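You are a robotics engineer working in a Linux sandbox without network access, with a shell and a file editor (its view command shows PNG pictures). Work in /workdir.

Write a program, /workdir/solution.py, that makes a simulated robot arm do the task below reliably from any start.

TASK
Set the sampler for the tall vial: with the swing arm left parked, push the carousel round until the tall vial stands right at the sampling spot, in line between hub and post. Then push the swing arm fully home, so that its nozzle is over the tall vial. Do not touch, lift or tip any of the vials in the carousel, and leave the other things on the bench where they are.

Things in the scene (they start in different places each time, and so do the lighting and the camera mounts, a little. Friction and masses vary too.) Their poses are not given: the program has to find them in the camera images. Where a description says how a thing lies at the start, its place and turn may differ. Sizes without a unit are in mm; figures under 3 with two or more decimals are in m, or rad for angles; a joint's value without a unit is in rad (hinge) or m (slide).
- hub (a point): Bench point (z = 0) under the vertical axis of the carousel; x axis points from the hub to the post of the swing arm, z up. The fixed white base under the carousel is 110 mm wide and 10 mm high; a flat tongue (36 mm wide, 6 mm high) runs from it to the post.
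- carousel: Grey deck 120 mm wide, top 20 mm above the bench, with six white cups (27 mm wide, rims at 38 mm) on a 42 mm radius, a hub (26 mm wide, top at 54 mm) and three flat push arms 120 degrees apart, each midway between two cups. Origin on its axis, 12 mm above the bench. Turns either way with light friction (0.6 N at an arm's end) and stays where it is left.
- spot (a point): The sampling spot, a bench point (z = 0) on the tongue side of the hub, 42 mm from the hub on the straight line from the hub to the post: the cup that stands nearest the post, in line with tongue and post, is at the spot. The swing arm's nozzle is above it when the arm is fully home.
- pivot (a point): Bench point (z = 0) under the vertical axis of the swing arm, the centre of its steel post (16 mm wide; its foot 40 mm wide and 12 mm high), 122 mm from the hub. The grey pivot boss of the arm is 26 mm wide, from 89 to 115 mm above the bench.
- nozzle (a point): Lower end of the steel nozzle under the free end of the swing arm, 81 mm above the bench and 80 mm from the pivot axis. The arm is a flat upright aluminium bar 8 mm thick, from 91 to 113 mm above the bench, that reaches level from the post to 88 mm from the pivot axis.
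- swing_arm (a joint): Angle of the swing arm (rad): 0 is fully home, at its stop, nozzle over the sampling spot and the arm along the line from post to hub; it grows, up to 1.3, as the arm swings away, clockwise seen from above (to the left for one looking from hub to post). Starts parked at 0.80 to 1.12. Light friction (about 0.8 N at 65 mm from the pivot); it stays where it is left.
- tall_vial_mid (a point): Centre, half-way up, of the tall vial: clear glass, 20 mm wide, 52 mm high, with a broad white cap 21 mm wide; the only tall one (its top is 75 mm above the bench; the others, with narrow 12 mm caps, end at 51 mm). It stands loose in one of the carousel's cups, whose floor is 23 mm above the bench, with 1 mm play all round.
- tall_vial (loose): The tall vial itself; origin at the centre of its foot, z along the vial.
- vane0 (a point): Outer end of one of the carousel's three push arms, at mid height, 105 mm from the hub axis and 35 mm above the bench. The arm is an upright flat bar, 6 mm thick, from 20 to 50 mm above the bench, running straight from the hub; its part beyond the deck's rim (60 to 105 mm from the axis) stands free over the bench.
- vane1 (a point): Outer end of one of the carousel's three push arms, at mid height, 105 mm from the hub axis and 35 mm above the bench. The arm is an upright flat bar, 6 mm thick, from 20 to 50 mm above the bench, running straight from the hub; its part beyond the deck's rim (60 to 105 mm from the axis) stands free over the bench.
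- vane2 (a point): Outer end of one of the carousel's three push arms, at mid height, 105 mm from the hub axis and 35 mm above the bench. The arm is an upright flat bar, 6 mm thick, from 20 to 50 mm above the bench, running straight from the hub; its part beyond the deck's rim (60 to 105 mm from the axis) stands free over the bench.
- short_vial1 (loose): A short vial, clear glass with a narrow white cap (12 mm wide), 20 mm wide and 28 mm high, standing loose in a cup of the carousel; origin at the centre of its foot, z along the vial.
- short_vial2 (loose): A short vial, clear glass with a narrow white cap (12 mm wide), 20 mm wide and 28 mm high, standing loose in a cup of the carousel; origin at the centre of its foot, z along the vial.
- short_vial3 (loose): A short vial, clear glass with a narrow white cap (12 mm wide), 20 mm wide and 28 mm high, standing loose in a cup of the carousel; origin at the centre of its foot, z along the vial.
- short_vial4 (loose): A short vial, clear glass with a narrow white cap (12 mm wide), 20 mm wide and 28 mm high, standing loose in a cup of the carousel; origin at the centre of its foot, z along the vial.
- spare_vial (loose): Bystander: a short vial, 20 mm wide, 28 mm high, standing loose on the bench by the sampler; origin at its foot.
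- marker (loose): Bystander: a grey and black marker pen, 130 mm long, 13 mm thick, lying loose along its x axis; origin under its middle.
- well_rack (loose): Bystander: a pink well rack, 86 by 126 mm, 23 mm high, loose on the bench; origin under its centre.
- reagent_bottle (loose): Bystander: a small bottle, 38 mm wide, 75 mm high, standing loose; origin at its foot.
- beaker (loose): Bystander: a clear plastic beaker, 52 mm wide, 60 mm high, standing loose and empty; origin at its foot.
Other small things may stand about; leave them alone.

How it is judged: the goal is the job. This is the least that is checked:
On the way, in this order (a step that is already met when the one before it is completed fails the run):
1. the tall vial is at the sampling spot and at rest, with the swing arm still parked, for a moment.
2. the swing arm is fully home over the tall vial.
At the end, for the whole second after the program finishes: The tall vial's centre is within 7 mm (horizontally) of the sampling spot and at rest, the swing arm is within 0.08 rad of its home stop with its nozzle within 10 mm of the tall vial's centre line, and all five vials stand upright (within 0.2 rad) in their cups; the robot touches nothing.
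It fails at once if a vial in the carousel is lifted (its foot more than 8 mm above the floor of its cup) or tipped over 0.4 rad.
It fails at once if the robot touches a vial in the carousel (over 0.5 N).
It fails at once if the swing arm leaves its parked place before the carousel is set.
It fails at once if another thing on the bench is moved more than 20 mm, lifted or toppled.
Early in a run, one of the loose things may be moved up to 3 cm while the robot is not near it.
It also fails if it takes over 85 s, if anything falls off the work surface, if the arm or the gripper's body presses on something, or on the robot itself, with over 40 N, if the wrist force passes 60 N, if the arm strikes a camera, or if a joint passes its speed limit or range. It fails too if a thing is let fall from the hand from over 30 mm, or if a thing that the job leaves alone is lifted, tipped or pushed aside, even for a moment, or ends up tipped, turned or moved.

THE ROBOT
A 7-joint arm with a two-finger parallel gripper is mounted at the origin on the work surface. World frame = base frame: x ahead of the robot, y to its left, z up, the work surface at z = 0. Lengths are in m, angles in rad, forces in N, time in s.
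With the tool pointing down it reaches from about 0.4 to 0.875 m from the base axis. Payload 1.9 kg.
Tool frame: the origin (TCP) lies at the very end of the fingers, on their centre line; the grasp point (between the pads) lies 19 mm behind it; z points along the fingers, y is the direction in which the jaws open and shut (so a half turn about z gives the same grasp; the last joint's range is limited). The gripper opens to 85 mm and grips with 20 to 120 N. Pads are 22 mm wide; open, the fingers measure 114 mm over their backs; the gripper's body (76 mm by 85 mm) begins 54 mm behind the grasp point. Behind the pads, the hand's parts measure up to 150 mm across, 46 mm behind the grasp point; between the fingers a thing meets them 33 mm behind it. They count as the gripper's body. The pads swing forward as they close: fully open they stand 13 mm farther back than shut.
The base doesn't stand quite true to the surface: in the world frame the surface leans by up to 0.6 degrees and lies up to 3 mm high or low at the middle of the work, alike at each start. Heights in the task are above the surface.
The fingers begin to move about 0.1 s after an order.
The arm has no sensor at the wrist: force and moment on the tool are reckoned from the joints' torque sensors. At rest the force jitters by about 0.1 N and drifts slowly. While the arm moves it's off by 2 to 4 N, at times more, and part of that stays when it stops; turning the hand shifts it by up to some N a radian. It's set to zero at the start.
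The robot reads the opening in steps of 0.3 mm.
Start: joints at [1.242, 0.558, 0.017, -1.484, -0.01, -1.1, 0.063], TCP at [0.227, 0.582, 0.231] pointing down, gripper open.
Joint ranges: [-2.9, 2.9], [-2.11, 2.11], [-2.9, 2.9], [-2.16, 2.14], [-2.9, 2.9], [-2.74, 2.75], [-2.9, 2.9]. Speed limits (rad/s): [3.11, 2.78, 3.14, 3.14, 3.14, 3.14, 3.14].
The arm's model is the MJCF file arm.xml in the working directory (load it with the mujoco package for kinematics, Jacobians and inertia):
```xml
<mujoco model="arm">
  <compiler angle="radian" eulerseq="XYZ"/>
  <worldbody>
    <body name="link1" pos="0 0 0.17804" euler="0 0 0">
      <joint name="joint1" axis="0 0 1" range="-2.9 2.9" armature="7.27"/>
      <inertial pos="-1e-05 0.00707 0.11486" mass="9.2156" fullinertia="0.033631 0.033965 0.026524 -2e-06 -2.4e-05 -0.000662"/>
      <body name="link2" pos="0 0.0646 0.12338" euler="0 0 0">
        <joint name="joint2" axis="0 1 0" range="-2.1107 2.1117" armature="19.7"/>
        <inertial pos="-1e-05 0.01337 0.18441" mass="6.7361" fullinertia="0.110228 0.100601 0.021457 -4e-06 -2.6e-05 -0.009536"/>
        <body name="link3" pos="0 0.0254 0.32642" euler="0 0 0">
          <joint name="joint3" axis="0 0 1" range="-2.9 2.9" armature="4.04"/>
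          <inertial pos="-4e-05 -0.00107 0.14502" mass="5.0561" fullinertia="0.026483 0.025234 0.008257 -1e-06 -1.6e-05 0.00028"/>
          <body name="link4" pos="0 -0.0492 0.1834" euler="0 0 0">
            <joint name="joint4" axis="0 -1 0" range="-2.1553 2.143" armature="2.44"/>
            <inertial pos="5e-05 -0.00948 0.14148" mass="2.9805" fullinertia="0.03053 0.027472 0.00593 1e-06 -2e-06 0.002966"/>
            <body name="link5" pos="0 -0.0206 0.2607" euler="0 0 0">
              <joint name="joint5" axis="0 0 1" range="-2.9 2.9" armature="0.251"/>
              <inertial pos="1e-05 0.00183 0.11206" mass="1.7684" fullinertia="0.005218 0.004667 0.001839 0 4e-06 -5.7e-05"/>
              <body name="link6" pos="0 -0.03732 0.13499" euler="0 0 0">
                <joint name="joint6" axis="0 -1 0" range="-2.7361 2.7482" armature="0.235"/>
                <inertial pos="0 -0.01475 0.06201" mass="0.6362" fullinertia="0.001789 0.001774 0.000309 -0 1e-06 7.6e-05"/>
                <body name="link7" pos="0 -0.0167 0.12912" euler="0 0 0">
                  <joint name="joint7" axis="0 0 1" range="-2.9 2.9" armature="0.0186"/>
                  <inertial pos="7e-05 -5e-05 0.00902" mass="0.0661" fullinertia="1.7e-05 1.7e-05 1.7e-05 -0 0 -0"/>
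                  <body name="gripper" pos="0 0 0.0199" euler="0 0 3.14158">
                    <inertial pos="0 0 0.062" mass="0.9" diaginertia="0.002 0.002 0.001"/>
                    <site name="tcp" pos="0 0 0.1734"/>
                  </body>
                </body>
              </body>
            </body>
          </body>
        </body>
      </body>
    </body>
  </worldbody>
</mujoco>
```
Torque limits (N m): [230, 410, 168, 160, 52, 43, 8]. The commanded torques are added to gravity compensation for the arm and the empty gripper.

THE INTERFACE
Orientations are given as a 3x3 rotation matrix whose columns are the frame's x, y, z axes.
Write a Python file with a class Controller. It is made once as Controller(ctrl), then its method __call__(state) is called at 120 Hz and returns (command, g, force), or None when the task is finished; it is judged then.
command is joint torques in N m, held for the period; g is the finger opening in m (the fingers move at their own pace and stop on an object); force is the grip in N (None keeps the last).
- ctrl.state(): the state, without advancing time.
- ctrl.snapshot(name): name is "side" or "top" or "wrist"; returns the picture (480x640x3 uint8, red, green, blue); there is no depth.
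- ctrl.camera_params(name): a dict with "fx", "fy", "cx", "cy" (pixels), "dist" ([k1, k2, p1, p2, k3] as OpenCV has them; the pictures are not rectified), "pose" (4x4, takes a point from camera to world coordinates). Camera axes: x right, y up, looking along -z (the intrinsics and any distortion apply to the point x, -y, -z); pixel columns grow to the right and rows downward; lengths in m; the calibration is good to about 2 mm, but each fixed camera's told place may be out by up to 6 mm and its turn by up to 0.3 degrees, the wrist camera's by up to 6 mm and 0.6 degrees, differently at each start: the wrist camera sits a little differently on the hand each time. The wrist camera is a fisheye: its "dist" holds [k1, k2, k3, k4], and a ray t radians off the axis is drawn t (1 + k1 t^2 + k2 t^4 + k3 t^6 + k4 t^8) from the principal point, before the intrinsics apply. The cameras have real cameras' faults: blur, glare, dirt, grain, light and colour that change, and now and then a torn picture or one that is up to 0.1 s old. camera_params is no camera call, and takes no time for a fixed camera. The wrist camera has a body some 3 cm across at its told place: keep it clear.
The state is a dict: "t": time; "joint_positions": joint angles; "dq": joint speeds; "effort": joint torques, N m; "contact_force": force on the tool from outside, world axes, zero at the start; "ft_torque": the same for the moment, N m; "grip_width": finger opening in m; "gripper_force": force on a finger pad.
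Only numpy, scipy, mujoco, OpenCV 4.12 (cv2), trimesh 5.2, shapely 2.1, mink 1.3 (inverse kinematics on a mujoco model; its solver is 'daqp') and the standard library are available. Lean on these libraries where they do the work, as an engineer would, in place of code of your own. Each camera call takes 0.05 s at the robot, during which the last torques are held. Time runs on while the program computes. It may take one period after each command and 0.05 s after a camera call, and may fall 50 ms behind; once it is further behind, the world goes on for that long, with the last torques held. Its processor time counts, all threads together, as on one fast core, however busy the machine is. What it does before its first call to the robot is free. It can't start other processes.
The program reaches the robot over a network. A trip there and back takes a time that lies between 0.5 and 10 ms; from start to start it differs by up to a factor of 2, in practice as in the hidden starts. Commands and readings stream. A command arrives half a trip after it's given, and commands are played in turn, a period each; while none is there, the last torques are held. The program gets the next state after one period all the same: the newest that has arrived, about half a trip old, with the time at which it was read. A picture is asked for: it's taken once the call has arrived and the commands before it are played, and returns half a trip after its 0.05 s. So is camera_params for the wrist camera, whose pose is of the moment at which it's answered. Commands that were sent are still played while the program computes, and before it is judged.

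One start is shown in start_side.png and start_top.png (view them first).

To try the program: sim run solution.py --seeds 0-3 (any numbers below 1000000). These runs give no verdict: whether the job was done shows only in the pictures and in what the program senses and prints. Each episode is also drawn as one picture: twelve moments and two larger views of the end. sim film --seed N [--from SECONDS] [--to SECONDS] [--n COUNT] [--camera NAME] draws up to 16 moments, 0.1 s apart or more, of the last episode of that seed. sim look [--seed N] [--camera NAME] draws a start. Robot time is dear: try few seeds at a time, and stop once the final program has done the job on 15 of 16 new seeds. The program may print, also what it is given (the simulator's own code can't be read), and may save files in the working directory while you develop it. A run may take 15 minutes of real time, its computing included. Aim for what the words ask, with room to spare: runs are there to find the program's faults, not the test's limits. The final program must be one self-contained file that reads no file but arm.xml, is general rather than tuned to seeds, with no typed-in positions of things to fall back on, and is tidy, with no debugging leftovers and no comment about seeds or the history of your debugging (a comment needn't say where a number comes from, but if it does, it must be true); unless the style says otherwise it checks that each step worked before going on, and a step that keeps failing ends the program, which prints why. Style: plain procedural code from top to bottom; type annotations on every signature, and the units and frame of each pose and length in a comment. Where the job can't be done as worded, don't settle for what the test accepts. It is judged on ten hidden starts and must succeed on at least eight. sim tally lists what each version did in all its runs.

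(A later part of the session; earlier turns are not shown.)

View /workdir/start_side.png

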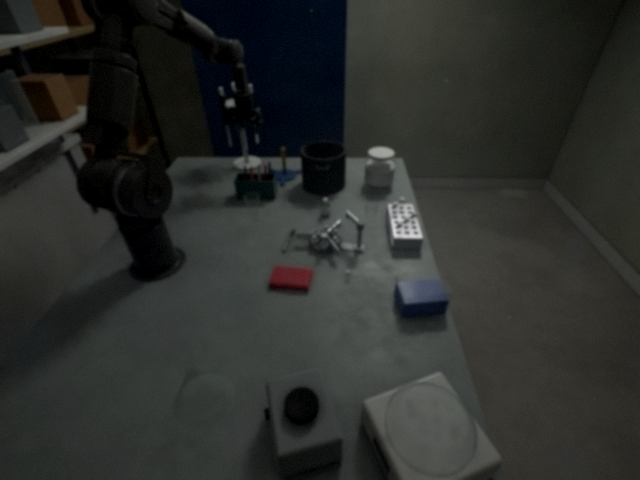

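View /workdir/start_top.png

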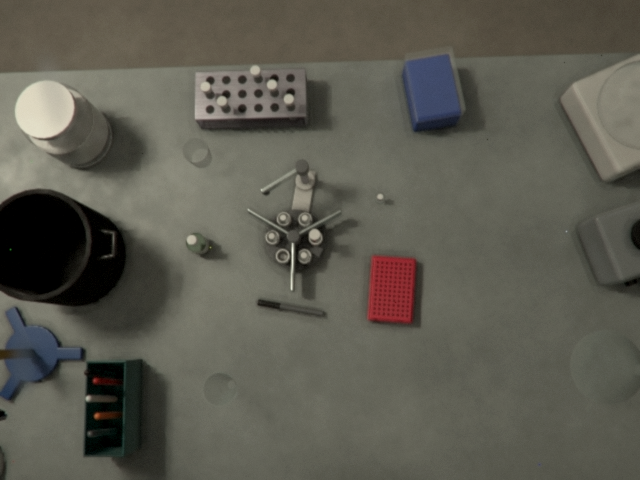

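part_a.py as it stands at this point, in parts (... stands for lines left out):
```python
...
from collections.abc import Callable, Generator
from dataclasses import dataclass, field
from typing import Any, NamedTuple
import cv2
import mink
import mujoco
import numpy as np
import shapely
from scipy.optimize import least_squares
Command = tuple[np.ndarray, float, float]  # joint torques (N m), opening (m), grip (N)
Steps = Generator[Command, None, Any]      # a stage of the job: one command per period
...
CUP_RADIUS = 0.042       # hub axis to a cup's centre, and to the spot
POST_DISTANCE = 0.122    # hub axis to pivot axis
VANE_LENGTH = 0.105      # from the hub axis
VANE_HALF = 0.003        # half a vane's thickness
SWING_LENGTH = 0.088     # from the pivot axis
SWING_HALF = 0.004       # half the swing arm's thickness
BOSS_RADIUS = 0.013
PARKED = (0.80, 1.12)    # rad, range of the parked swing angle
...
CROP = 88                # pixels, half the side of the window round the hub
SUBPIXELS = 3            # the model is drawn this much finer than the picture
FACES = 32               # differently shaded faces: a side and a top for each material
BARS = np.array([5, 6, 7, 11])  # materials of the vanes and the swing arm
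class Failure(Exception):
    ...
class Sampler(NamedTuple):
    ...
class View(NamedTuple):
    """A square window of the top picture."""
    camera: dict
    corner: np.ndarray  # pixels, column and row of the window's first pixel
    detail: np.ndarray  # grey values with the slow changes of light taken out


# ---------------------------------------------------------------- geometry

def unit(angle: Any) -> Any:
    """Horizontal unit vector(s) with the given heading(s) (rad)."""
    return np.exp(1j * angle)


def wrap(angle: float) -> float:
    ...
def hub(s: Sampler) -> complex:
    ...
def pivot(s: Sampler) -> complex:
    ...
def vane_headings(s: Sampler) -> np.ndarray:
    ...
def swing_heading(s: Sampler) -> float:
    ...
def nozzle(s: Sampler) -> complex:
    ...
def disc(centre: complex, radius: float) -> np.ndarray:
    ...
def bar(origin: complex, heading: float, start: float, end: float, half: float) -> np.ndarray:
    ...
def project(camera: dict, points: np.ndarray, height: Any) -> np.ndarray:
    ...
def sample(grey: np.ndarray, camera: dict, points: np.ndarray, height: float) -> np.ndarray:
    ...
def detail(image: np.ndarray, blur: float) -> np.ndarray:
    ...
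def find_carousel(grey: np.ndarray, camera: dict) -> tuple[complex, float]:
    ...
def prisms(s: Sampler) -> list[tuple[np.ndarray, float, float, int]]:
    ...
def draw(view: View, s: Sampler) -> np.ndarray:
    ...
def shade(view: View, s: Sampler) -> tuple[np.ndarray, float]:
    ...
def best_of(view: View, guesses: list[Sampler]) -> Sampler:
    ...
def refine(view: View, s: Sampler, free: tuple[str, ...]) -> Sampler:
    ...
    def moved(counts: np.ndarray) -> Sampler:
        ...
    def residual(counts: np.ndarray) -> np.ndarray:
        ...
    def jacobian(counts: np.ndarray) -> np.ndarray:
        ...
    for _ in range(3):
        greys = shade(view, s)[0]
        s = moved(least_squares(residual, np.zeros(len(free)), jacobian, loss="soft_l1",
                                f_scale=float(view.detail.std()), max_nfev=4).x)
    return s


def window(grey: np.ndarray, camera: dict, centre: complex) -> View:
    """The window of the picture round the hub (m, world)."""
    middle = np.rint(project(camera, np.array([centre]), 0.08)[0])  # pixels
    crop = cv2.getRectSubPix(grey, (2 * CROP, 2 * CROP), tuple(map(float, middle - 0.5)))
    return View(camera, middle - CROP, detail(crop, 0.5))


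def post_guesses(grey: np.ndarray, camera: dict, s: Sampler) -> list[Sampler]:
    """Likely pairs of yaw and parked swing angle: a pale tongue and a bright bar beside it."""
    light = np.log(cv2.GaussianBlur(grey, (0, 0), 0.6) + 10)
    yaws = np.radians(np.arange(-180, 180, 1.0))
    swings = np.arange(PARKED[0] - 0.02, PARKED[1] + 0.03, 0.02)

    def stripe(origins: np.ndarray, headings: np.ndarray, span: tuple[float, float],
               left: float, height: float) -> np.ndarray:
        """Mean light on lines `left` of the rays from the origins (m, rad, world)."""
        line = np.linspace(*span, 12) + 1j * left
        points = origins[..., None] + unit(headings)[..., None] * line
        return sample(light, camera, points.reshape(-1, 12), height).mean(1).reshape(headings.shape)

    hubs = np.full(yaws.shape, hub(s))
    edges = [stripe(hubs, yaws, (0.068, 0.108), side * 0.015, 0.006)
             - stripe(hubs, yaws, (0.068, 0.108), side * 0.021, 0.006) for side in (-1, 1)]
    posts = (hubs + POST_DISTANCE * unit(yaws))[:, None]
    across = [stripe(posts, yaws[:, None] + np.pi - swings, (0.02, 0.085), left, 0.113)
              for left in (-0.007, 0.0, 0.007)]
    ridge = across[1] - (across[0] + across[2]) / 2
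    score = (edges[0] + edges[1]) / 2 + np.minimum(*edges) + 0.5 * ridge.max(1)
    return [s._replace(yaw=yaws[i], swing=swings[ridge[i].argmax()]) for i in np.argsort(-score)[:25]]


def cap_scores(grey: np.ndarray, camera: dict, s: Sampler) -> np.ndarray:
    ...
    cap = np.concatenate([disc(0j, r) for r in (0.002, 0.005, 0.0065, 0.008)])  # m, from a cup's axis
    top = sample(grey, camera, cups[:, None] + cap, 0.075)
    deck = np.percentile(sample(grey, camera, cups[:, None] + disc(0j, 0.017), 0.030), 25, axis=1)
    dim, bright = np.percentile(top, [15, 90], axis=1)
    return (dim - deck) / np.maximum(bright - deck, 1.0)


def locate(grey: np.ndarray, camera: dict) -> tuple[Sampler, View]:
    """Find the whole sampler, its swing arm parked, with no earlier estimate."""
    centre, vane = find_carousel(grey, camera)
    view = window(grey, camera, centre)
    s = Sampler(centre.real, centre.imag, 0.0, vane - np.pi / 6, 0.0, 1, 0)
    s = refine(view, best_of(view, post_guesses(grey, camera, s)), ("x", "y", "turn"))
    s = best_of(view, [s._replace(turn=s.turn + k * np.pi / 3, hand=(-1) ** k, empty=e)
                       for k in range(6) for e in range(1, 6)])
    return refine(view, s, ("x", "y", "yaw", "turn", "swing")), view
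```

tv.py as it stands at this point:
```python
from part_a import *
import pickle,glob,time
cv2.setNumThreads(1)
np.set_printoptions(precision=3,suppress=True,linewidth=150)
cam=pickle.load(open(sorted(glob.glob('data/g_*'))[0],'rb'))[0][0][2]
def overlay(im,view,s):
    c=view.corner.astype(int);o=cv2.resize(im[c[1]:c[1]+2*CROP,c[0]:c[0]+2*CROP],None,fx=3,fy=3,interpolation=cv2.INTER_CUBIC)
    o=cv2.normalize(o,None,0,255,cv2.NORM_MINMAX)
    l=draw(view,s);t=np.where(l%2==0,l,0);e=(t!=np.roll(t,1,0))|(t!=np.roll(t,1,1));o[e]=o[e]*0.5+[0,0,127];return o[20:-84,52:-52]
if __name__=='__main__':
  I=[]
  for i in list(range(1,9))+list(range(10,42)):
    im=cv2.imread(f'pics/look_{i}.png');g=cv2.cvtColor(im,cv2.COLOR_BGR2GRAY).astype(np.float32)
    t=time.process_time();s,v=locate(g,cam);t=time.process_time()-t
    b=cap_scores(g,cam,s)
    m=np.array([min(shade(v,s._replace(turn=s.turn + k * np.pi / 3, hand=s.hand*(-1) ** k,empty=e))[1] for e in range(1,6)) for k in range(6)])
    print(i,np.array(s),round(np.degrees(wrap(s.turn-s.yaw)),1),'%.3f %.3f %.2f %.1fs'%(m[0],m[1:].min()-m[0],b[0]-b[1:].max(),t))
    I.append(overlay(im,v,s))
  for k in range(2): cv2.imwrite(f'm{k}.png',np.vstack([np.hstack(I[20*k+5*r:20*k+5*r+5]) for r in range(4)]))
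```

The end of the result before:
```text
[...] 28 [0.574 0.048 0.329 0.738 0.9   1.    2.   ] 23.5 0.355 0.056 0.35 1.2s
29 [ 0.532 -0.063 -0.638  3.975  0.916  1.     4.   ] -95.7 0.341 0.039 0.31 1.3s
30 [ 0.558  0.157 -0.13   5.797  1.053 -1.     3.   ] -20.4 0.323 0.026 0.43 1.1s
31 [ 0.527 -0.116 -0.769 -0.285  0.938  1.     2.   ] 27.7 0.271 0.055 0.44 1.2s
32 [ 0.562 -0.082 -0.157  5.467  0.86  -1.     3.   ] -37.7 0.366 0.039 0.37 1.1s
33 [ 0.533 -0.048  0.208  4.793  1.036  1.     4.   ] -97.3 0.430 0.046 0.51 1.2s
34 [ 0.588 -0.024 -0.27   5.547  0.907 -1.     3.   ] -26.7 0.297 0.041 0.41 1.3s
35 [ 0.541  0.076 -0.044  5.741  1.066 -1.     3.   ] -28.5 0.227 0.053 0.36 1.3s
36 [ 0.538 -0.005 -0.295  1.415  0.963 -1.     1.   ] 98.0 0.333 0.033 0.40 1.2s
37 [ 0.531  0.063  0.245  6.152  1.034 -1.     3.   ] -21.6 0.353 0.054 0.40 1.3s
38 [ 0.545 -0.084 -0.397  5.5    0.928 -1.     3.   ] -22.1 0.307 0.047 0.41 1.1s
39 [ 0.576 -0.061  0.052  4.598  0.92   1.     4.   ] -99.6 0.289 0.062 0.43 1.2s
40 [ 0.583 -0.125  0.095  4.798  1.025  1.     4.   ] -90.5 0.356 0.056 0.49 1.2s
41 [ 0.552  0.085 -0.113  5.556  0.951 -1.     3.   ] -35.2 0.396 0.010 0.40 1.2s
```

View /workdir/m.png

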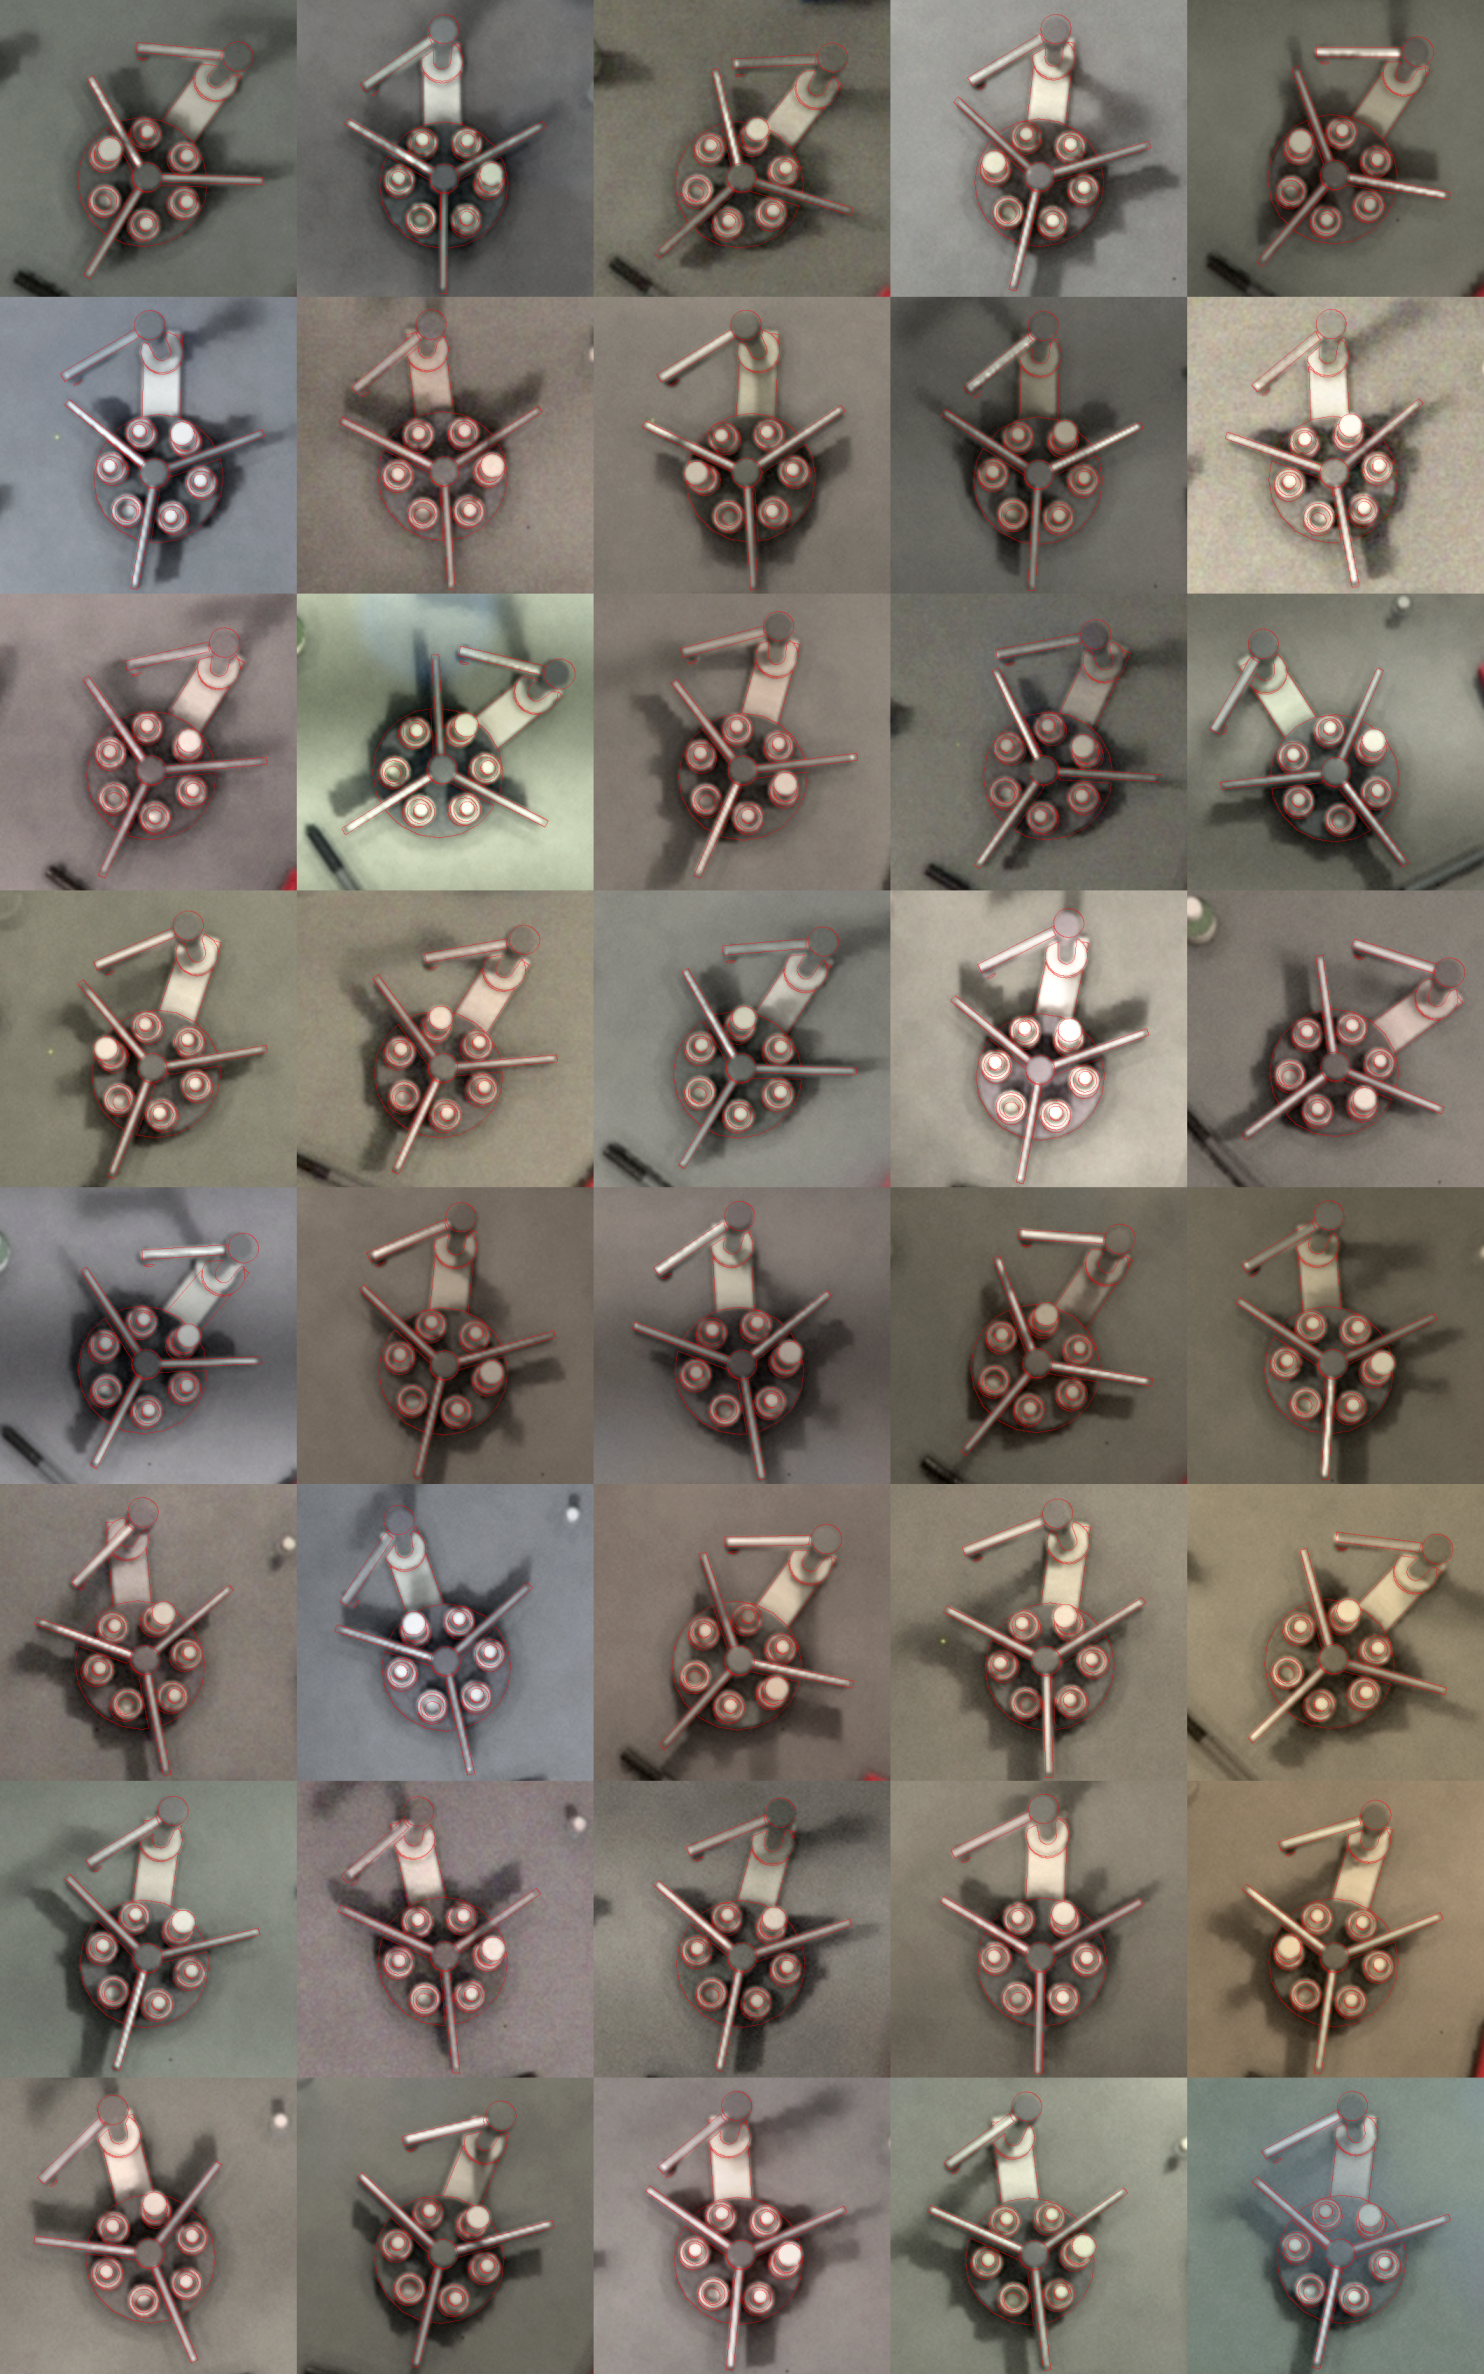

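```bash
cd /workdir; python - <<'E'
s=open('part_a.py').read()
a=s.index('def shade');b=s.index('def window')
s=s[:a]+'''def misfit(view: View, s: Sampler) -> np.ndarray:
    """What the model leaves unexplained in the window, each face given its best grey value."""
    side = 2 * CROP
    index = np.arange(side * SUBPIXELS) // SUBPIXELS
    bins = (index[:, None] * side + index) * (FACES + 1) + draw(view, s)
    cover = np.bincount(bins.ravel(), minlength=side * side * (FACES + 1)).astype(np.float32)
    basis = detail(cover.reshape(side, side, -1) / SUBPIXELS ** 2, 1.1).reshape(side * side, -1)[:, 1:]
    seen = view.detail.ravel()
    greys = np.linalg.solve(basis.T @ basis + 1.0 * np.eye(FACES), basis.T @ seen)
    # Lit from above, a bar's side is no brighter than its top; this keeps the two apart.
    greys[2 * BARS] = np.minimum(greys[2 * BARS], greys[2 * BARS + 1])
    return (seen - basis @ greys.astype(np.float32)) / np.linalg.norm(seen)


def unexplained(view: View, s: Sampler) -> float:
    """Share (0..1) of the window's detail that the model does not explain."""
    return float(np.square(misfit(view, s)).sum())


def best_of(view: View, guesses: list[Sampler]) -> Sampler:
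    """The guess that explains the window best."""
    return min(guesses, key=lambda s: unexplained(view, s))


def refine(view: View, s: Sampler, free: tuple[str, ...]) -> Sampler:
    """Gauss-Newton fit of the named fields, with slopes taken over about half a pixel."""
    step = {"x": 0.0007, "y": 0.0007, "yaw": 0.008, "turn": 0.01, "swing": 0.012}  # m or rad

    def moved(counts: np.ndarray) -> Sampler:
        return s._replace(**{k: getattr(s, k) + n * step[k] for k, n in zip(free, counts)})

    for _ in range(6):
        slopes = np.stack([(misfit(view, moved(d)) - misfit(view, moved(-d))) / 2
                           for d in np.eye(len(free))], 1)
        counts = np.linalg.lstsq(slopes, -misfit(view, s), rcond=None)[0]
        s = moved(np.clip(counts, -3, 3))
        if np.abs(counts).max() < 0.12:
            break
    return s


'''+s[b:]
a=s.index('    s = refine(view, best_of(view, post_g')
s=s[:a]+'''    tall = int(cap_scores(grey, camera, s).argmax())
    s = s._replace(turn=s.turn + tall * np.pi / 3, hand=(-1) ** tall)
    guesses = post_guesses(grey, camera, s)
    s = best_of(view, [guesses[0]._replace(empty=k) for k in range(1, 6)])
    s = best_of(view, [g._replace(empty=s.empty) for g in guesses])
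    global G; G=guesses[0].yaw,s.yaw
    return refine(view, s, ("x", "y", "yaw", "turn", "swing")), view
'''
s=s.replace("np.argsort(-score)[:25]","np.argsort(-score)[:10]")
open('part_a.py','w').write(s)
t=open('tv.py').read()
import re
t=re.sub(r"    m=np.array.*\n","",t).replace("(m[0],m[1:].min()-m[0],","(unexplained(v,s),s.yaw-part_a.G[0],").replace("import pickle","import part_a,pickle")
open('tv.py','w').write(t)
E
OMP_NUM_THREADS=1 OPENBLAS_NUM_THREADS=1 python tv.py
```

```text
1 [ 0.521 -0.126 -0.645  1.009  1.039 -1.     1.   ] 94.8 0.278 0.018 0.40 1.3s
2 [0.594 0.007 0.004 4.69  0.944 1.    4.   ] -91.5 0.290 -0.013 0.36 1.3s
3 [ 0.602 -0.061 -0.673 -0.304  0.839  1.     2.   ] 21.1 0.336 0.008 0.42 1.3s
4 [ 0.563  0.019 -0.121  1.33   0.904 -1.     1.   ] 83.2 0.375 0.001 0.43 0.8s
5 [ 0.511 -0.045 -0.616  0.858  0.963 -1.     1.   ] 84.5 0.323 -0.023 0.46 1.2s
6 [ 0.543  0.161 -0.007  5.594  1.015 -1.     3.   ] -39.1 0.317 0.010 0.46 1.2s
7 [ 0.52  -0.026  0.104  4.761  0.967  1.     4.   ] -93.2 0.298 0.017 0.41 1.3s
8 [ 0.528  0.164 -0.045  1.642  0.974 -1.     1.   ] 96.6 0.278 -0.010 0.45 1.2s
10 [ 0.571  0.003 -0.038  5.686  0.831 -1.     3.   ] -32.1 0.336 -0.038 0.42 1.1s
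11 [ 0.586 -0.013  0.03   5.93   0.897 -1.     3.   ] -22.0 0.406 -0.005 0.42 1.2s
12 [ 0.54   0.033 -0.558  5.314  0.792 -1.     3.   ] -23.5 0.361 0.018 0.35 1.1s
13 [ 0.492 -0.117 -0.9   -0.493  0.908  1.     2.   ] 23.3 0.447 0.008 0.31 1.0s
14 [ 0.58   0.042 -0.273  4.307  1.032  1.     4.   ] -97.6 0.316 -0.011 0.44 0.9s
15 [ 0.552  0.172 -0.426  5.162  0.937 -1.     3.   ] -39.8 0.319 -0.007 0.46 1.0s
16 [ 0.573 -0.011  0.553  5.345  1.063  1.     4.   ] -85.4 0.395 -0.006 0.39 1.2s
17 [ 0.561  0.158 -0.305  1.215  0.854 -1.     1.   ] 87.1 0.348 0.009 0.44 1.2s
18 [ 0.589 -0.12  -0.581  0.081  0.813  1.     2.   ] 37.9 0.400 -0.005 0.48 0.9s
19 [ 0.584 -0.09  -0.592 -0.031  0.901  1.     2.   ] 32.1 0.306 0.001 0.37 0.6s
20 [ 0.609  0.028 -0.214  5.577  0.886 -1.     3.   ] -28.2 0.397 -0.005 0.36 0.9s
21 [ 0.575 -0.008 -0.938  3.793  0.946  1.     4.   ] -88.9 0.335 -0.013 0.36 1.2s
22 [ 0.56  -0.1   -0.677  5.266  0.793 -1.     3.   ] -19.5 0.441 -0.031 0.43 0.6s
23 [ 0.569 -0.014 -0.114  4.462  1.051  1.     4.   ] -97.8 0.382 -0.009 0.42 1.0s
24 [ 0.569 -0.06   0.036  4.868  1.024  1.     4.   ] -83.1 0.269 0.001 0.41 0.6s
25 [ 0.542 -0.039 -0.62  -0.172  1.023  1.     2.   ] 25.6 0.334 -0.044 0.42 0.9s
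26 [ 0.576 -0.104  0.058  4.619  1.072  1.     4.   ] -98.7 0.278 0.006 0.49 1.2s
27 [ 0.532 -0.146  0.057  5.923  0.82  -1.     3.   ] -23.9 0.399 0.005 0.51 0.8s
28 [0.574 0.048 0.329 0.736 0.901 1.    2.   ] 23.3 0.358 -0.002 0.37 0.8s
29 [ 0.532 -0.063 -0.638  3.975  0.917  1.     4.   ] -95.7 0.343 -0.010 0.31 0.8s
30 [ 0.558  0.157 -0.131  5.797  1.053 -1.     3.   ] -20.4 0.328 0.008 0.43 1.2s
31 [ 0.527 -0.116 -0.769 -0.284  0.933  1.     2.   ] 27.8 0.276 -0.001 0.44 1.0s
32 [ 0.562 -0.082 -0.163  5.469  0.86  -1.     3.   ] -37.3 0.373 0.011 0.37 1.3s
33 [ 0.533 -0.048  0.207  4.792  1.029  1.     4.   ] -97.2 0.436 -0.003 0.50 1.3s
34 [ 0.588 -0.024 -0.27   5.547  0.91  -1.     3.   ] -26.7 0.301 0.009 0.41 1.3s
35 [ 0.541  0.076 -0.042  5.741  1.068 -1.     3.   ] -28.6 0.231 -0.007 0.35 0.9s
36 [ 0.538 -0.005 -0.295  1.415  0.969 -1.     1.   ] 98.0 0.337 -0.016 0.41 1.2s
37 [ 0.531  0.063  0.244  6.151  1.031 -1.     3.   ] -21.6 0.355 -0.018 0.40 1.2s
38 [ 0.545 -0.084 -0.399  5.499  0.932 -1.     3.   ] -22.1 0.310 -0.032 0.40 1.1s
39 [ 0.576 -0.061  0.046  4.603  0.923  1.     4.   ] -98.9 0.290 -0.007 0.42 1.2s
40 [ 0.583 -0.125  0.091  4.799  1.022  1.     4.   ] -90.2 0.362 -0.014 0.49 0.8s
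41 [ 0.552  0.085 -0.111  5.555  0.955 -1.     3.   ] -35.3 0.402 0.011 0.41 1.2s
```

```bash
cd /workdir; python - <<'E'
s=open('part_a.py').read()
s=s.replace("    global G; G=guesses[0].yaw,s.yaw\n","")
s=s.replace('''# Vision.
''','''# Hand, fingers shut. The tool's x axis points along the push, its y axis along the pushed bar.
FINGER_HALF = 0.011      # m, half the pads' width, along tool x
HAND_HALF = (0.038, 0.075)  # m, half the size of the hand above the fingers, along tool x and y
WRIST_LENGTH = 0.322     # m, from the TCP to the axis of joint 6
WRIST_MIN_REACH = 0.46   # m from the base axis; any nearer and the elbow meets its limit

# Pushing: lengths in m, heights of the TCP in the world.
VANE_LEVER, VANE_HEIGHT = 0.085, 0.036    # fingers' distance from the hub axis, and height
SWING_LEVER, SWING_HEIGHT = 0.060, 0.098  # fingers' distance from the pivot axis, and height
HOVER_HEIGHT = 0.150     # clear of the whole sampler
ASIDE_HEIGHT = 0.200
TRANSIT_HEIGHT = 0.300   # for the trip from the start pose, over the bench's larger things
CAMERA_ERROR = 0.015     # the most by which the top camera misplaces a point on the bench
LANDING_GAP = 0.022      # between the fingers and the bar when they come down
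HAND_CLEARANCE = 0.022   # between the hand and the parked swing arm
PUSH_SPEED = 0.045       # m/s, mean
FEEL_SPEED = 0.014       # m/s, while feeling for the home stop
STOP_FORCE = 7.0         # N, rise in force that marks the home stop
CRASH_FORCE = 22.0       # N, change in force that ends any move near the sampler
TURN_TOLERANCE = 0.035   # rad, 1.5 mm at the tall vial
TURN_LIMIT = 0.08        # rad, 3.4 mm; the most that is accepted once the pushes are used up
HOME_TOLERANCE = 0.06    # rad, on the swing angle as the camera sees it

# Joint servo.
PERIOD = 1 / 120         # s
STIFFNESS = np.array([6000, 12000, 3500, 3500, 450, 300, 25.0])  # N m/rad
DAMPING = np.array([380, 750, 200, 170, 15, 10, 0.7])            # N m s/rad
INTEGRAL_RATE = 3.0      # 1/s
DRY_FRICTION = np.array([13.0, 20.0, 8.0, 13.0, 2.0, 1.9, 0.5])  # N m
VISCOUS_FRICTION = np.array([14.0, 21.0, 10.0, 10.0, 1.0, 0.8, 0.28])  # N m s/rad
GRIP = 40.0              # N

# Vision.
''')
s=s.replace('''# ---------------------------------------------------------------- geometry
''','''@dataclass
class Robot:
    """The link to the robot, its model and the servo's memory."""
    ctrl: Any
    model: mujoco.MjModel
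    data: mujoco.MjData
    reference: mink.Configuration  # joint angles that the servo follows, rad
    reach: mink.FrameTask
    posture: mink.PostureTask
    state: dict = field(default_factory=dict)
    pose: np.ndarray = field(default_factory=lambda: np.zeros(4))      # last tool pose ordered
    speed: np.ndarray = field(default_factory=lambda: np.zeros(7))     # of the reference, rad/s
    integral: np.ndarray = field(default_factory=lambda: np.zeros(7))  # N m
    force: np.ndarray = field(default_factory=lambda: np.zeros(3))     # N, world, smoothed


# ---------------------------------------------------------------- geometry
''')
a=s.index('def locate')
s=s[:a]+'''def photograph(robot: Robot) -> np.ndarray:
    """Grey top picture: the median of several, which drops torn ones and calms grain and flicker."""
    frames = [cv2.cvtColor(robot.ctrl.snapshot("top"), cv2.COLOR_RGB2GRAY) for _ in range(5)]
    return np.median(frames, axis=0).astype(np.float32)


def locate(grey: np.ndarray, camera: dict) -> Sampler:
    """Find the whole sampler, its swing arm parked, with no earlier estimate."""
    centre, vane = find_carousel(grey, camera)
    view = window(grey, camera, centre)
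    s = Sampler(centre.real, centre.imag, 0.0, vane - np.pi / 6, 0.0, 1, 1)
    tall = int(cap_scores(grey, camera, s).argmax())
    s = s._replace(turn=s.turn + tall * np.pi / 3, hand=(-1) ** tall)
    guesses = post_guesses(grey, camera, s)
    s = best_of(view, [guesses[0]._replace(empty=k) for k in range(1, 6)])
    s = best_of(view, [g._replace(empty=s.empty) for g in guesses])
    return refine(view, s, ("x", "y", "yaw", "turn", "swing"))


def track(grey: np.ndarray, camera: dict, s: Sampler, name: str, expected: float) -> Sampler:
    """Measure the sampler after a push that was to bring the named angle to `expected` (rad)."""
    view = window(grey, camera, hub(s))
    low, high = sorted((getattr(s, name), expected))
    s = best_of(view, [s._replace(**{name: a}) for a in np.arange(low - 0.2, high + 0.2, 0.04)])
    return refine(view, s, ("turn", "swing"))


def look(robot: Robot, measure: Callable[[np.ndarray, dict], Sampler]) -> Steps:
    """Bring the arm to rest and measure the sampler; a doubtful result is measured again."""
    for _ in range(3):
        for _ in range(6):  # with no torque, friction holds the arm while the program computes
            yield np.zeros(7), 0.0, GRIP
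        camera, grey = robot.ctrl.camera_params("top"), photograph(robot)
        s = measure(grey, camera)
        caps = cap_scores(grey, camera, s)
        tall_clear = s.swing < PARKED[0] / 2 or caps[0] > caps[1:].max() + 0.08
        if tall_clear and unexplained(window(grey, camera, hub(s)), s) < 0.65:
            yield np.zeros(7), 0.0, GRIP
            take_hold(robot)
            return s
    raise Failure("the sampler and its tall vial cannot be made out in the top picture")


# ---------------------------------------------------------------- motion

def make_robot(ctrl: Any) -> Robot:
    """Load the arm's model and set up the inverse kinematics."""
    model = mujoco.MjModel.from_xml_path("arm.xml")
    model.opt.gravity[:] = 0  # the robot makes up for gravity itself
    posture = mink.PostureTask(model, cost=np.array([0, 0, 0.01, 0, 0, 0, 0]), gain=0.02)
    posture.set_target(np.zeros(7))  # keeps the elbow upright
    return Robot(ctrl, model, mujoco.MjData(model), mink.Configuration(model),
                 mink.FrameTask("tcp", "site", 1.0, 1.0), posture)


def tool_pose(point: complex, height: float, yaw: float) -> np.ndarray:
    """Tool pose from a horizontal point and height (m, world) and a heading (rad)."""
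    return np.array([point.real, point.imag, height, yaw])


def measured_pose(robot: Robot) -> np.ndarray:
    """Tool pose (m, rad, world) from the joint readings."""
    robot.data.qpos[:] = robot.state["joint_positions"]
    mujoco.mj_kinematics(robot.model, robot.data)
    axes = robot.data.site("tcp").xmat
    return np.r_[robot.data.site("tcp").xpos, np.arctan2(axes[3], axes[0])]


def take_hold(robot: Robot) -> None:
    """Restart the servo from where the resting arm is."""
    robot.reference.update(np.array(robot.state["joint_positions"]))
    robot.pose = measured_pose(robot)
    robot.speed, robot.integral = np.zeros(7), np.zeros(7)


def tool_frame(pose: np.ndarray) -> mink.SE3:
    """Tool frame in the world (m) for a tool pose; close to the base, the wrist leans outward."""
    reach = np.hypot(pose[0], pose[1])
    lean = 0.01 * np.logaddexp(0, (WRIST_MIN_REACH - reach) / 0.01) / WRIST_LENGTH  # rad
    rotation = (mink.SO3.exp(lean * np.array([-pose[1], pose[0], 0]) / reach)
                @ mink.SO3.from_rpy_radians(np.pi, 0, pose[3]))
    return mink.SE3.from_rotation_and_translation(rotation, pose[:3])


def servo(robot: Robot, pose: np.ndarray) -> Command:
    """One period's command towards a tool pose (m, rad, world): feedforward plus joint PID."""
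    robot.reach.set_target(tool_frame(pose))
    angles = robot.reference.q
    speed = mink.solve_ik(robot.reference, [robot.reach, robot.posture], PERIOD, "daqp", 1e-6)
    robot.reference.integrate_inplace(speed, PERIOD)
    robot.data.qpos[:], robot.data.qvel[:] = angles, speed
    robot.data.qacc[:] = np.clip((speed - robot.speed) / PERIOD, -8, 8)
    mujoco.mj_inverse(robot.model, robot.data)
    error = angles - robot.state["joint_positions"]
    robot.integral = np.clip(robot.integral + INTEGRAL_RATE * STIFFNESS * error * PERIOD,
                             -DRY_FRICTION, DRY_FRICTION)
    robot.pose, robot.speed = pose, speed
    robot.force = robot.force + 0.25 * (robot.state["contact_force"] - robot.force)
    torque = (robot.data.qfrc_inverse + DRY_FRICTION * np.tanh(speed / 0.004) + VISCOUS_FRICTION * speed
              + STIFFNESS * error + DAMPING * (speed - robot.state["dq"]) + robot.integral)
    return torque, 0.0, GRIP


def follow(robot: Robot, path: Callable[[float], np.ndarray], duration: float,
           force_limit: float = np.inf) -> Steps:
    """Follow path(0..1), which gives tool poses (m, rad, world), from rest to rest."""
    unloaded = robot.force
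    for u in np.linspace(0, 1, int(duration / PERIOD) + 2)[1:]:
        yield servo(robot, path(u ** 3 * (10 - 15 * u + 6 * u * u)))
        if np.linalg.norm(robot.force - unloaded) > force_limit:
            raise Failure("the hand ran into something")


def pause(robot: Robot, duration: float) -> Steps:
    """Hold the last tool pose for `duration` s."""
    yield from follow(robot, lambda _: robot.pose, duration)


def move(robot: Robot, goal: np.ndarray, speed: float = 0.28, force_limit: float = np.inf) -> Steps:
    """Go straight to a tool pose (m, rad, world) at a mean `speed` (m/s) and check the arrival."""
    start = robot.pose
    duration = 0.35 + max(np.linalg.norm(goal[:3] - start[:3]) / speed, abs(goal[3] - start[3]) / 1.3)
    yield from follow(robot, lambda u: start + u * (goal - start), duration, force_limit)
    for _ in range(120):
        if np.linalg.norm(measured_pose(robot)[:3] - goal[:3]) < 0.002:
            return
        yield servo(robot, goal)
    raise Failure("the hand did not get where it was sent")


def at_height(pose: np.ndarray, height: float) -> np.ndarray:
    """The tool pose (m, rad, world) with the TCP at another height (m, world)."""
    return np.array([pose[0], pose[1], height, pose[3]])


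def land(robot: Robot, pose: np.ndarray) -> Steps:
    """Travel to above a tool pose (m, rad, world) and come straight down to it."""
    yield from move(robot, at_height(pose, HOVER_HEIGHT))
    yield from move(robot, pose, 0.12, CRASH_FORCE)


def stand_aside(robot: Robot, s: Sampler) -> Steps:
    """Lift the hand straight up, then take the arm out of the top camera's view of the sampler."""
    yield from move(robot, at_height(robot.pose, HOVER_HEIGHT), 0.18)
    bearing = np.angle(hub(s))  # rad, world
    aside = 0.50 * unit(bearing - np.copysign(0.55, bearing))  # m, world
    yield from move(robot, tool_pose(aside, ASIDE_HEIGHT, np.clip(robot.pose[3], -1.5, 1.5)))
    yield from pause(robot, 0.1)


# ---------------------------------------------------------------- pushing

class Stroke(NamedTuple):
    """A push of the fingers against an upright bar that turns about a vertical axis."""
    axis: complex  # m, world
    lever: float   # m, from the axis along the bar to the fingers
    offset: float  # m, from the bar's mid-plane to the TCP, positive on its anticlockwise side
    height: float  # m, world, of the TCP
    start: float   # rad, world heading that the bar would have if the fingers landed against it
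    end: float     # rad, world heading at which the bar is left


def stroke_pose(stroke: Stroke, heading: float) -> np.ndarray:
    """Tool pose (m, rad, world) that touches the bar when this has the given heading (rad)."""
    point = stroke.axis + complex(stroke.lever, stroke.offset) * unit(heading)
    # The hand pushes with either side; the one that suits the last joint is used.
    middle = (stroke.start + stroke.end) / 2 + np.pi / 2 - np.angle(stroke.axis)
    return tool_pose(point, stroke.height, heading + np.pi / 2 - np.pi * np.round(middle / np.pi))


def sweep(robot: Robot, stroke: Stroke, start: float, end: float) -> Steps:
    """Carry the fingers round the stroke's axis between two headings of the bar (rad, world)."""
    yield from follow(robot, lambda u: stroke_pose(stroke, start + u * (end - start)),
                      0.4 + abs(end - start) * stroke.lever / PUSH_SPEED, CRASH_FORCE)


def hand_clearance(s: Sampler, stroke: Stroke, heading: float) -> float:
    """Horizontal gap (m) between the hand, at a heading (rad) of a stroke, and the swing arm."""
    x, y, _, yaw = stroke_pose(stroke, heading)
    hand = bar(complex(x, y), yaw, -HAND_HALF[0], HAND_HALF[0], HAND_HALF[1])
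    arm = bar(pivot(s), swing_heading(s), 0.0, SWING_LENGTH, SWING_HALF)
    shapes = [shapely.Polygon(np.c_[c.real, c.imag]) for c in (hand, arm, disc(pivot(s), BOSS_RADIUS))]
    return float(shapely.distance(shapes[0], shapes[1:]).min())


def plan_turn(s: Sampler, angle: float) -> Stroke:
    """The stroke on a vane that turns the carousel most of `angle` (rad), clear of the swing arm."""
    sense = np.sign(angle)
    options = []
    for heading in vane_headings(s):
        stroke = Stroke(hub(s), VANE_LEVER, -sense * (VANE_HALF + FINGER_HALF), VANE_HEIGHT,
                        heading - sense * LANDING_GAP / VANE_LEVER,
                        heading + np.clip(angle, -1.9, 1.9))
        headings = np.linspace(stroke.start, stroke.end, 30)
        gaps = np.minimum.accumulate([hand_clearance(s, stroke, h) for h in headings])
        free = int((gaps >= HAND_CLEARANCE).sum())
        if free and sense * (headings[free - 1] - heading) > 0:
            end = headings[free - 1]
            options.append((round(abs(end - heading), 2), gaps[free - 1], stroke._replace(end=end)))
    if not options:
        raise Failure("no vane can be pushed without the hand meeting the swing arm")
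    return max(options, key=lambda option: option[:2])[2]


def set_carousel(robot: Robot, s: Sampler) -> Steps:
    """Turn the tall vial to the spot; returns the sampler as last seen.

    The first push stops short. Where it leaves the vane, set against where the fingers were,
    tells how the camera misplaces things, and the next push allows for that.
    """
    shift = 0j  # m, world: true place of a point less the place that the camera gives
    parked = s.swing
    for attempt in range(4):
        error = wrap(s.yaw - s.turn)
        if abs(error) < TURN_TOLERANCE:
            return s
        short = min(0.12, abs(error) / 2) if attempt == 0 else 0.0  # rad
        angle = error - np.sign(error) * short
        stroke = plan_turn(s, angle)._replace(axis=hub(s) + shift)
        vane = stroke.start + np.sign(angle) * LANDING_GAP / VANE_LEVER  # rad, world

        yield from land(robot, stroke_pose(stroke, stroke.start))
        yield from sweep(robot, stroke, stroke.start, stroke.end)
        yield from pause(robot, 0.2)
        fingers = complex(*measured_pose(robot)[:2])  # m, world
        yield from sweep(robot, stroke, stroke.end, stroke.end - np.sign(angle) * 0.10)
        yield from stand_aside(robot, s)

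        before = s
        s = yield from look(robot, lambda grey, camera: track(
            grey, camera, before, "turn", before.turn + stroke.end - vane))
        if abs(s.swing - parked) > 0.15:
            raise Failure("the swing arm left its parked place")
        normal = 1j * unit(vane + s.turn - before.turn)
        shift += normal * (((fingers - stroke.axis) / normal).real - stroke.offset)
        if abs(shift) > 2 * CAMERA_ERROR:
            raise Failure("the carousel does not follow the fingers")
        print(f"carousel pushed: tall vial {1000 * CUP_RADIUS * wrap(s.turn - s.yaw):+.1f} mm from the spot")
    if abs(wrap(s.yaw - s.turn)) > TURN_LIMIT:
        raise Failure("the tall vial could not be brought to the spot")
    return s


def feel_for_stop(robot: Robot, stroke: Stroke, start: float) -> Steps:
    """Creep on from a heading (rad, world) until the bar resists; returns (heading, resisted)."""
    heading, loads = start, []
    while heading < stroke.end:
        heading += min(1.0, (len(loads) + 1) / 20) * FEEL_SPEED / stroke.lever * PERIOD
        yield servo(robot, stroke_pose(stroke, heading))
        loads.append(-(complex(*robot.force[:2]) / (1j * unit(heading))).real)  # N, against the push
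        if loads[-1] - np.median(loads[-90:]) > STOP_FORCE:
            return heading, True
    return heading, False


def close_swing_arm(robot: Robot, s: Sampler) -> Steps:
    """Push the swing arm against its home stop; returns the sampler as last seen."""
    home = s.yaw + np.pi  # rad, world heading of the arm at its stop
    doubt = (CAMERA_ERROR + 0.005) / SWING_LEVER  # rad, about where the fingers meet the stop
    for _ in range(2):
        stroke = Stroke(pivot(s), SWING_LEVER, -(SWING_HALF + FINGER_HALF), SWING_HEIGHT,
                        swing_heading(s) - LANDING_GAP / SWING_LEVER, home + doubt)
        near = max(stroke.start, home - doubt)
        yield from land(robot, stroke_pose(stroke, stroke.start))
        yield from sweep(robot, stroke, stroke.start, near)
        heading, resisted = yield from feel_for_stop(robot, stroke, near)
        yield from sweep(robot, stroke, heading, heading - 0.20)
        yield from stand_aside(robot, s)

        before = s
        s = yield from look(robot, lambda grey, camera: track(grey, camera, before, "swing", 0.0))
        print(f"swing arm pushed: stop {'felt' if resisted else 'not felt'}, seen at {s.swing:+.3f} rad")
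        if resisted and abs(s.swing) < HOME_TOLERANCE:
            return s
    raise Failure("the swing arm could not be brought home")


# ---------------------------------------------------------------- the job

def job(robot: Robot) -> Steps:
    """Find the sampler, set the carousel, close the swing arm, and check the result."""
    try:
        s = yield from look(robot, locate)
        print(f"sampler found: tall vial {np.degrees(wrap(s.turn - s.yaw)):+.0f} degrees from the spot")
        yield from move(robot, at_height(robot.pose, TRANSIT_HEIGHT))
        approach = hub(s) * (1 - VANE_LEVER / abs(hub(s)))  # m, world
        yield from move(robot, tool_pose(approach, TRANSIT_HEIGHT, np.angle(approach)), 0.35)
        s = yield from set_carousel(robot, s)
        s = yield from close_swing_arm(robot, s)
        miss = abs(wrap(s.turn - s.yaw))  # rad
        if miss > TURN_LIMIT:
            raise Failure("the tall vial is no longer at the spot")
        print(f"done: swing arm home, tall vial {1000 * CUP_RADIUS * miss:.1f} mm from the spot")
    except Failure as reason:
        print(f"stopped: {reason}")
        take_hold(robot)
        if robot.pose[2] < HOVER_HEIGHT:
            low = robot.pose
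            yield from follow(robot, lambda u: at_height(low, low[2] + u * (HOVER_HEIGHT - low[2])), 1.5)
    yield from pause(robot, 0.2)
    yield np.zeros(7), 0.0, GRIP


class Controller:
    """Runs the job, one command per call."""

    def __init__(self, ctrl: Any) -> None:
        cv2.setNumThreads(1)
        self.robot = make_robot(ctrl)
        self.steps = job(self.robot)

    def __call__(self, state: dict) -> Command | None:
        self.robot.state = state
        return next(self.steps, None)
'''
open('solution.py','w').write(s)
E
cat > devtail.py <<'E'

import pickle
LOG=[];PICS=[];MARK=[]
_servo,_photo,_look,_feel=servo,photograph,look,feel_for_stop
def servo(r,p):
    c=_servo(r,p);LOG.append(np.r_[r.state['t'],p,measured_pose(r),r.state['contact_force'],r.state['joint_positions'],c[0],r.state['dq']]);return c
def look(r,m):
    def mm(g,cam):
        s=m(g,cam);PICS.append((g,cam,tuple(s),r.ctrl.snapshot('wrist'),r.state['t']));return s
    return (yield from _look(r,mm))
def feel_for_stop(r,st,a):
    t=r.state['t'];o=yield from _feel(r,st,a);MARK.append((t,r.state['t'],tuple(st),o));return o
_job=job
def job(r):
    yield from _job(r)
    s=PICS[0][2];n=f'data/r_{s[0]:.3f}_{s[1]:.3f}.pkl';print(n);pickle.dump((PICS,np.array(LOG),MARK),open(n,'wb'))
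E
cat solution.py devtail.py > dev.py
python - <<'E'
from solution import *
for yaw in (0,-0.9,0.55):
  for rel in (20,40,80,100,-20,-40,-80,-100,150,-150):
    k=round((rel-30)/60); hand=1 if k%2==0 else -1
    s=Sampler(0.51,0,yaw,yaw+np.radians(rel),0.8,hand,1);out=[]
    for it in range(4):
        e=wrap(s.yaw-s.turn)
        if abs(e)<0.01:break
        try: st=plan_turn(s,e-np.sign(e)*0.12*(it==0))
        except Failure: out.append('fail');break
        v=st.start+np.sign(e)*LANDING_GAP/VANE_LEVER
        out.append((round(np.degrees(v-yaw)%360),round(np.degrees(st.end-yaw)%360),round(1000*min(hand_clearance(s,st,h) for h in np.linspace(st.start,st.end,20))),[round(stroke_pose(st,h)[3],1).item() for h in (st.start,st.end)]))
        s=s._replace(turn=s.turn+st.end-v)
    print(yaw,rel,out)
E
```

```text
0 20 [(170, 157, 67, [1.7, 1.2]), (157, 150, 65, [1.4, 1.0])]
0 40 [(190, 157, 67, [-1.1, -2.0]), (157, 150, 65, [1.4, 1.0])]
0 80 [(170, 97, 41, [1.7, 0.1]), (217, 210, 83, [-0.7, -1.0])]
0 100 [(190, 97, 41, [2.0, 0.1]), (217, 210, 83, [-0.7, -1.0])]
0 -20 [(190, 203, 64, [-1.7, -1.2]), (203, 210, 76, [-1.4, -1.0])]
0 -40 [(170, 203, 46, [1.1, 2.0]), (203, 210, 76, [-1.4, -1.0])]
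0 -80 [(190, 263, 64, [-1.7, -0.1]), (263, 270, 73, [-0.4, 0.0])]
0 -100 [(170, 263, 46, [-2.0, -0.1]), (263, 270, 73, [-0.4, 0.0])]
0 150 [(180, 80, 22, [1.8, -0.2]), (200, 150, 65, [-1.0, -2.1])]
0 -150 [(180, 289, 55, [-1.8, 0.3]), (169, 210, 45, [-2.0, -1.0])]
-0.9 20 [(170, 157, 67, [0.8, 0.3]), (157, 150, 65, [0.5, 0.1])]
-0.9 40 [(190, 157, 67, [1.1, 0.3]), (157, 150, 65, [0.5, 0.1])]
-0.9 80 [(170, 97, 41, [0.8, -0.8]), (217, 210, 83, [1.6, 1.2])]
-0.9 100 [(190, 97, 41, [1.1, -0.8]), (217, 210, 83, [1.6, 1.2])]
-0.9 -20 [(190, 203, 64, [0.6, 1.1]), (203, 210, 76, [0.8, 1.2])]
-0.9 -40 [(170, 203, 46, [0.2, 1.1]), (203, 210, 76, [0.8, 1.2])]
-0.9 -80 [(190, 263, 64, [0.6, 2.1]), (263, 270, 73, [-1.3, -0.9])]
-0.9 -100 [(170, 263, 46, [0.2, 2.1]), (263, 270, 73, [-1.3, -0.9])]
-0.9 150 [(180, 80, 22, [0.9, -1.1]), (200, 150, 65, [1.3, 0.1])]
-0.9 -150 [(180, 289, 55, [0.4, 2.6]), (169, 210, 45, [0.2, 1.2])]
0.55 20 [(170, 157, 67, [-0.9, -1.4]), (157, 150, 65, [-1.2, -1.5])]
0.55 40 [(190, 157, 67, [-0.6, -1.4]), (157, 150, 65, [-1.2, -1.5])]
0.55 80 [(170, 97, 41, [2.2, 0.7]), (217, 210, 83, [-0.1, -0.5])]
0.55 100 [(190, 97, 41, [-0.6, -2.5]), (217, 210, 83, [-0.1, -0.5])]
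0.55 -20 [(190, 203, 64, [-1.1, -0.6]), (203, 210, 76, [-0.9, -0.5])]
0.55 -40 [(170, 203, 46, [-1.5, -0.6]), (203, 210, 76, [-0.9, -0.5])]
0.55 -80 [(190, 263, 64, [-1.1, 0.4]), (263, 270, 73, [0.2, 0.5])]
0.55 -100 [(170, 263, 46, [-1.5, 0.4]), (263, 270, 73, [0.2, 0.5])]
0.55 150 [(180, 80, 22, [2.4, 0.4]), (200, 150, 65, [-0.4, -1.5])]
0.55 -150 [(180, 289, 55, [-1.3, 0.9]), (169, 210, 45, [-1.5, -0.5])]
```

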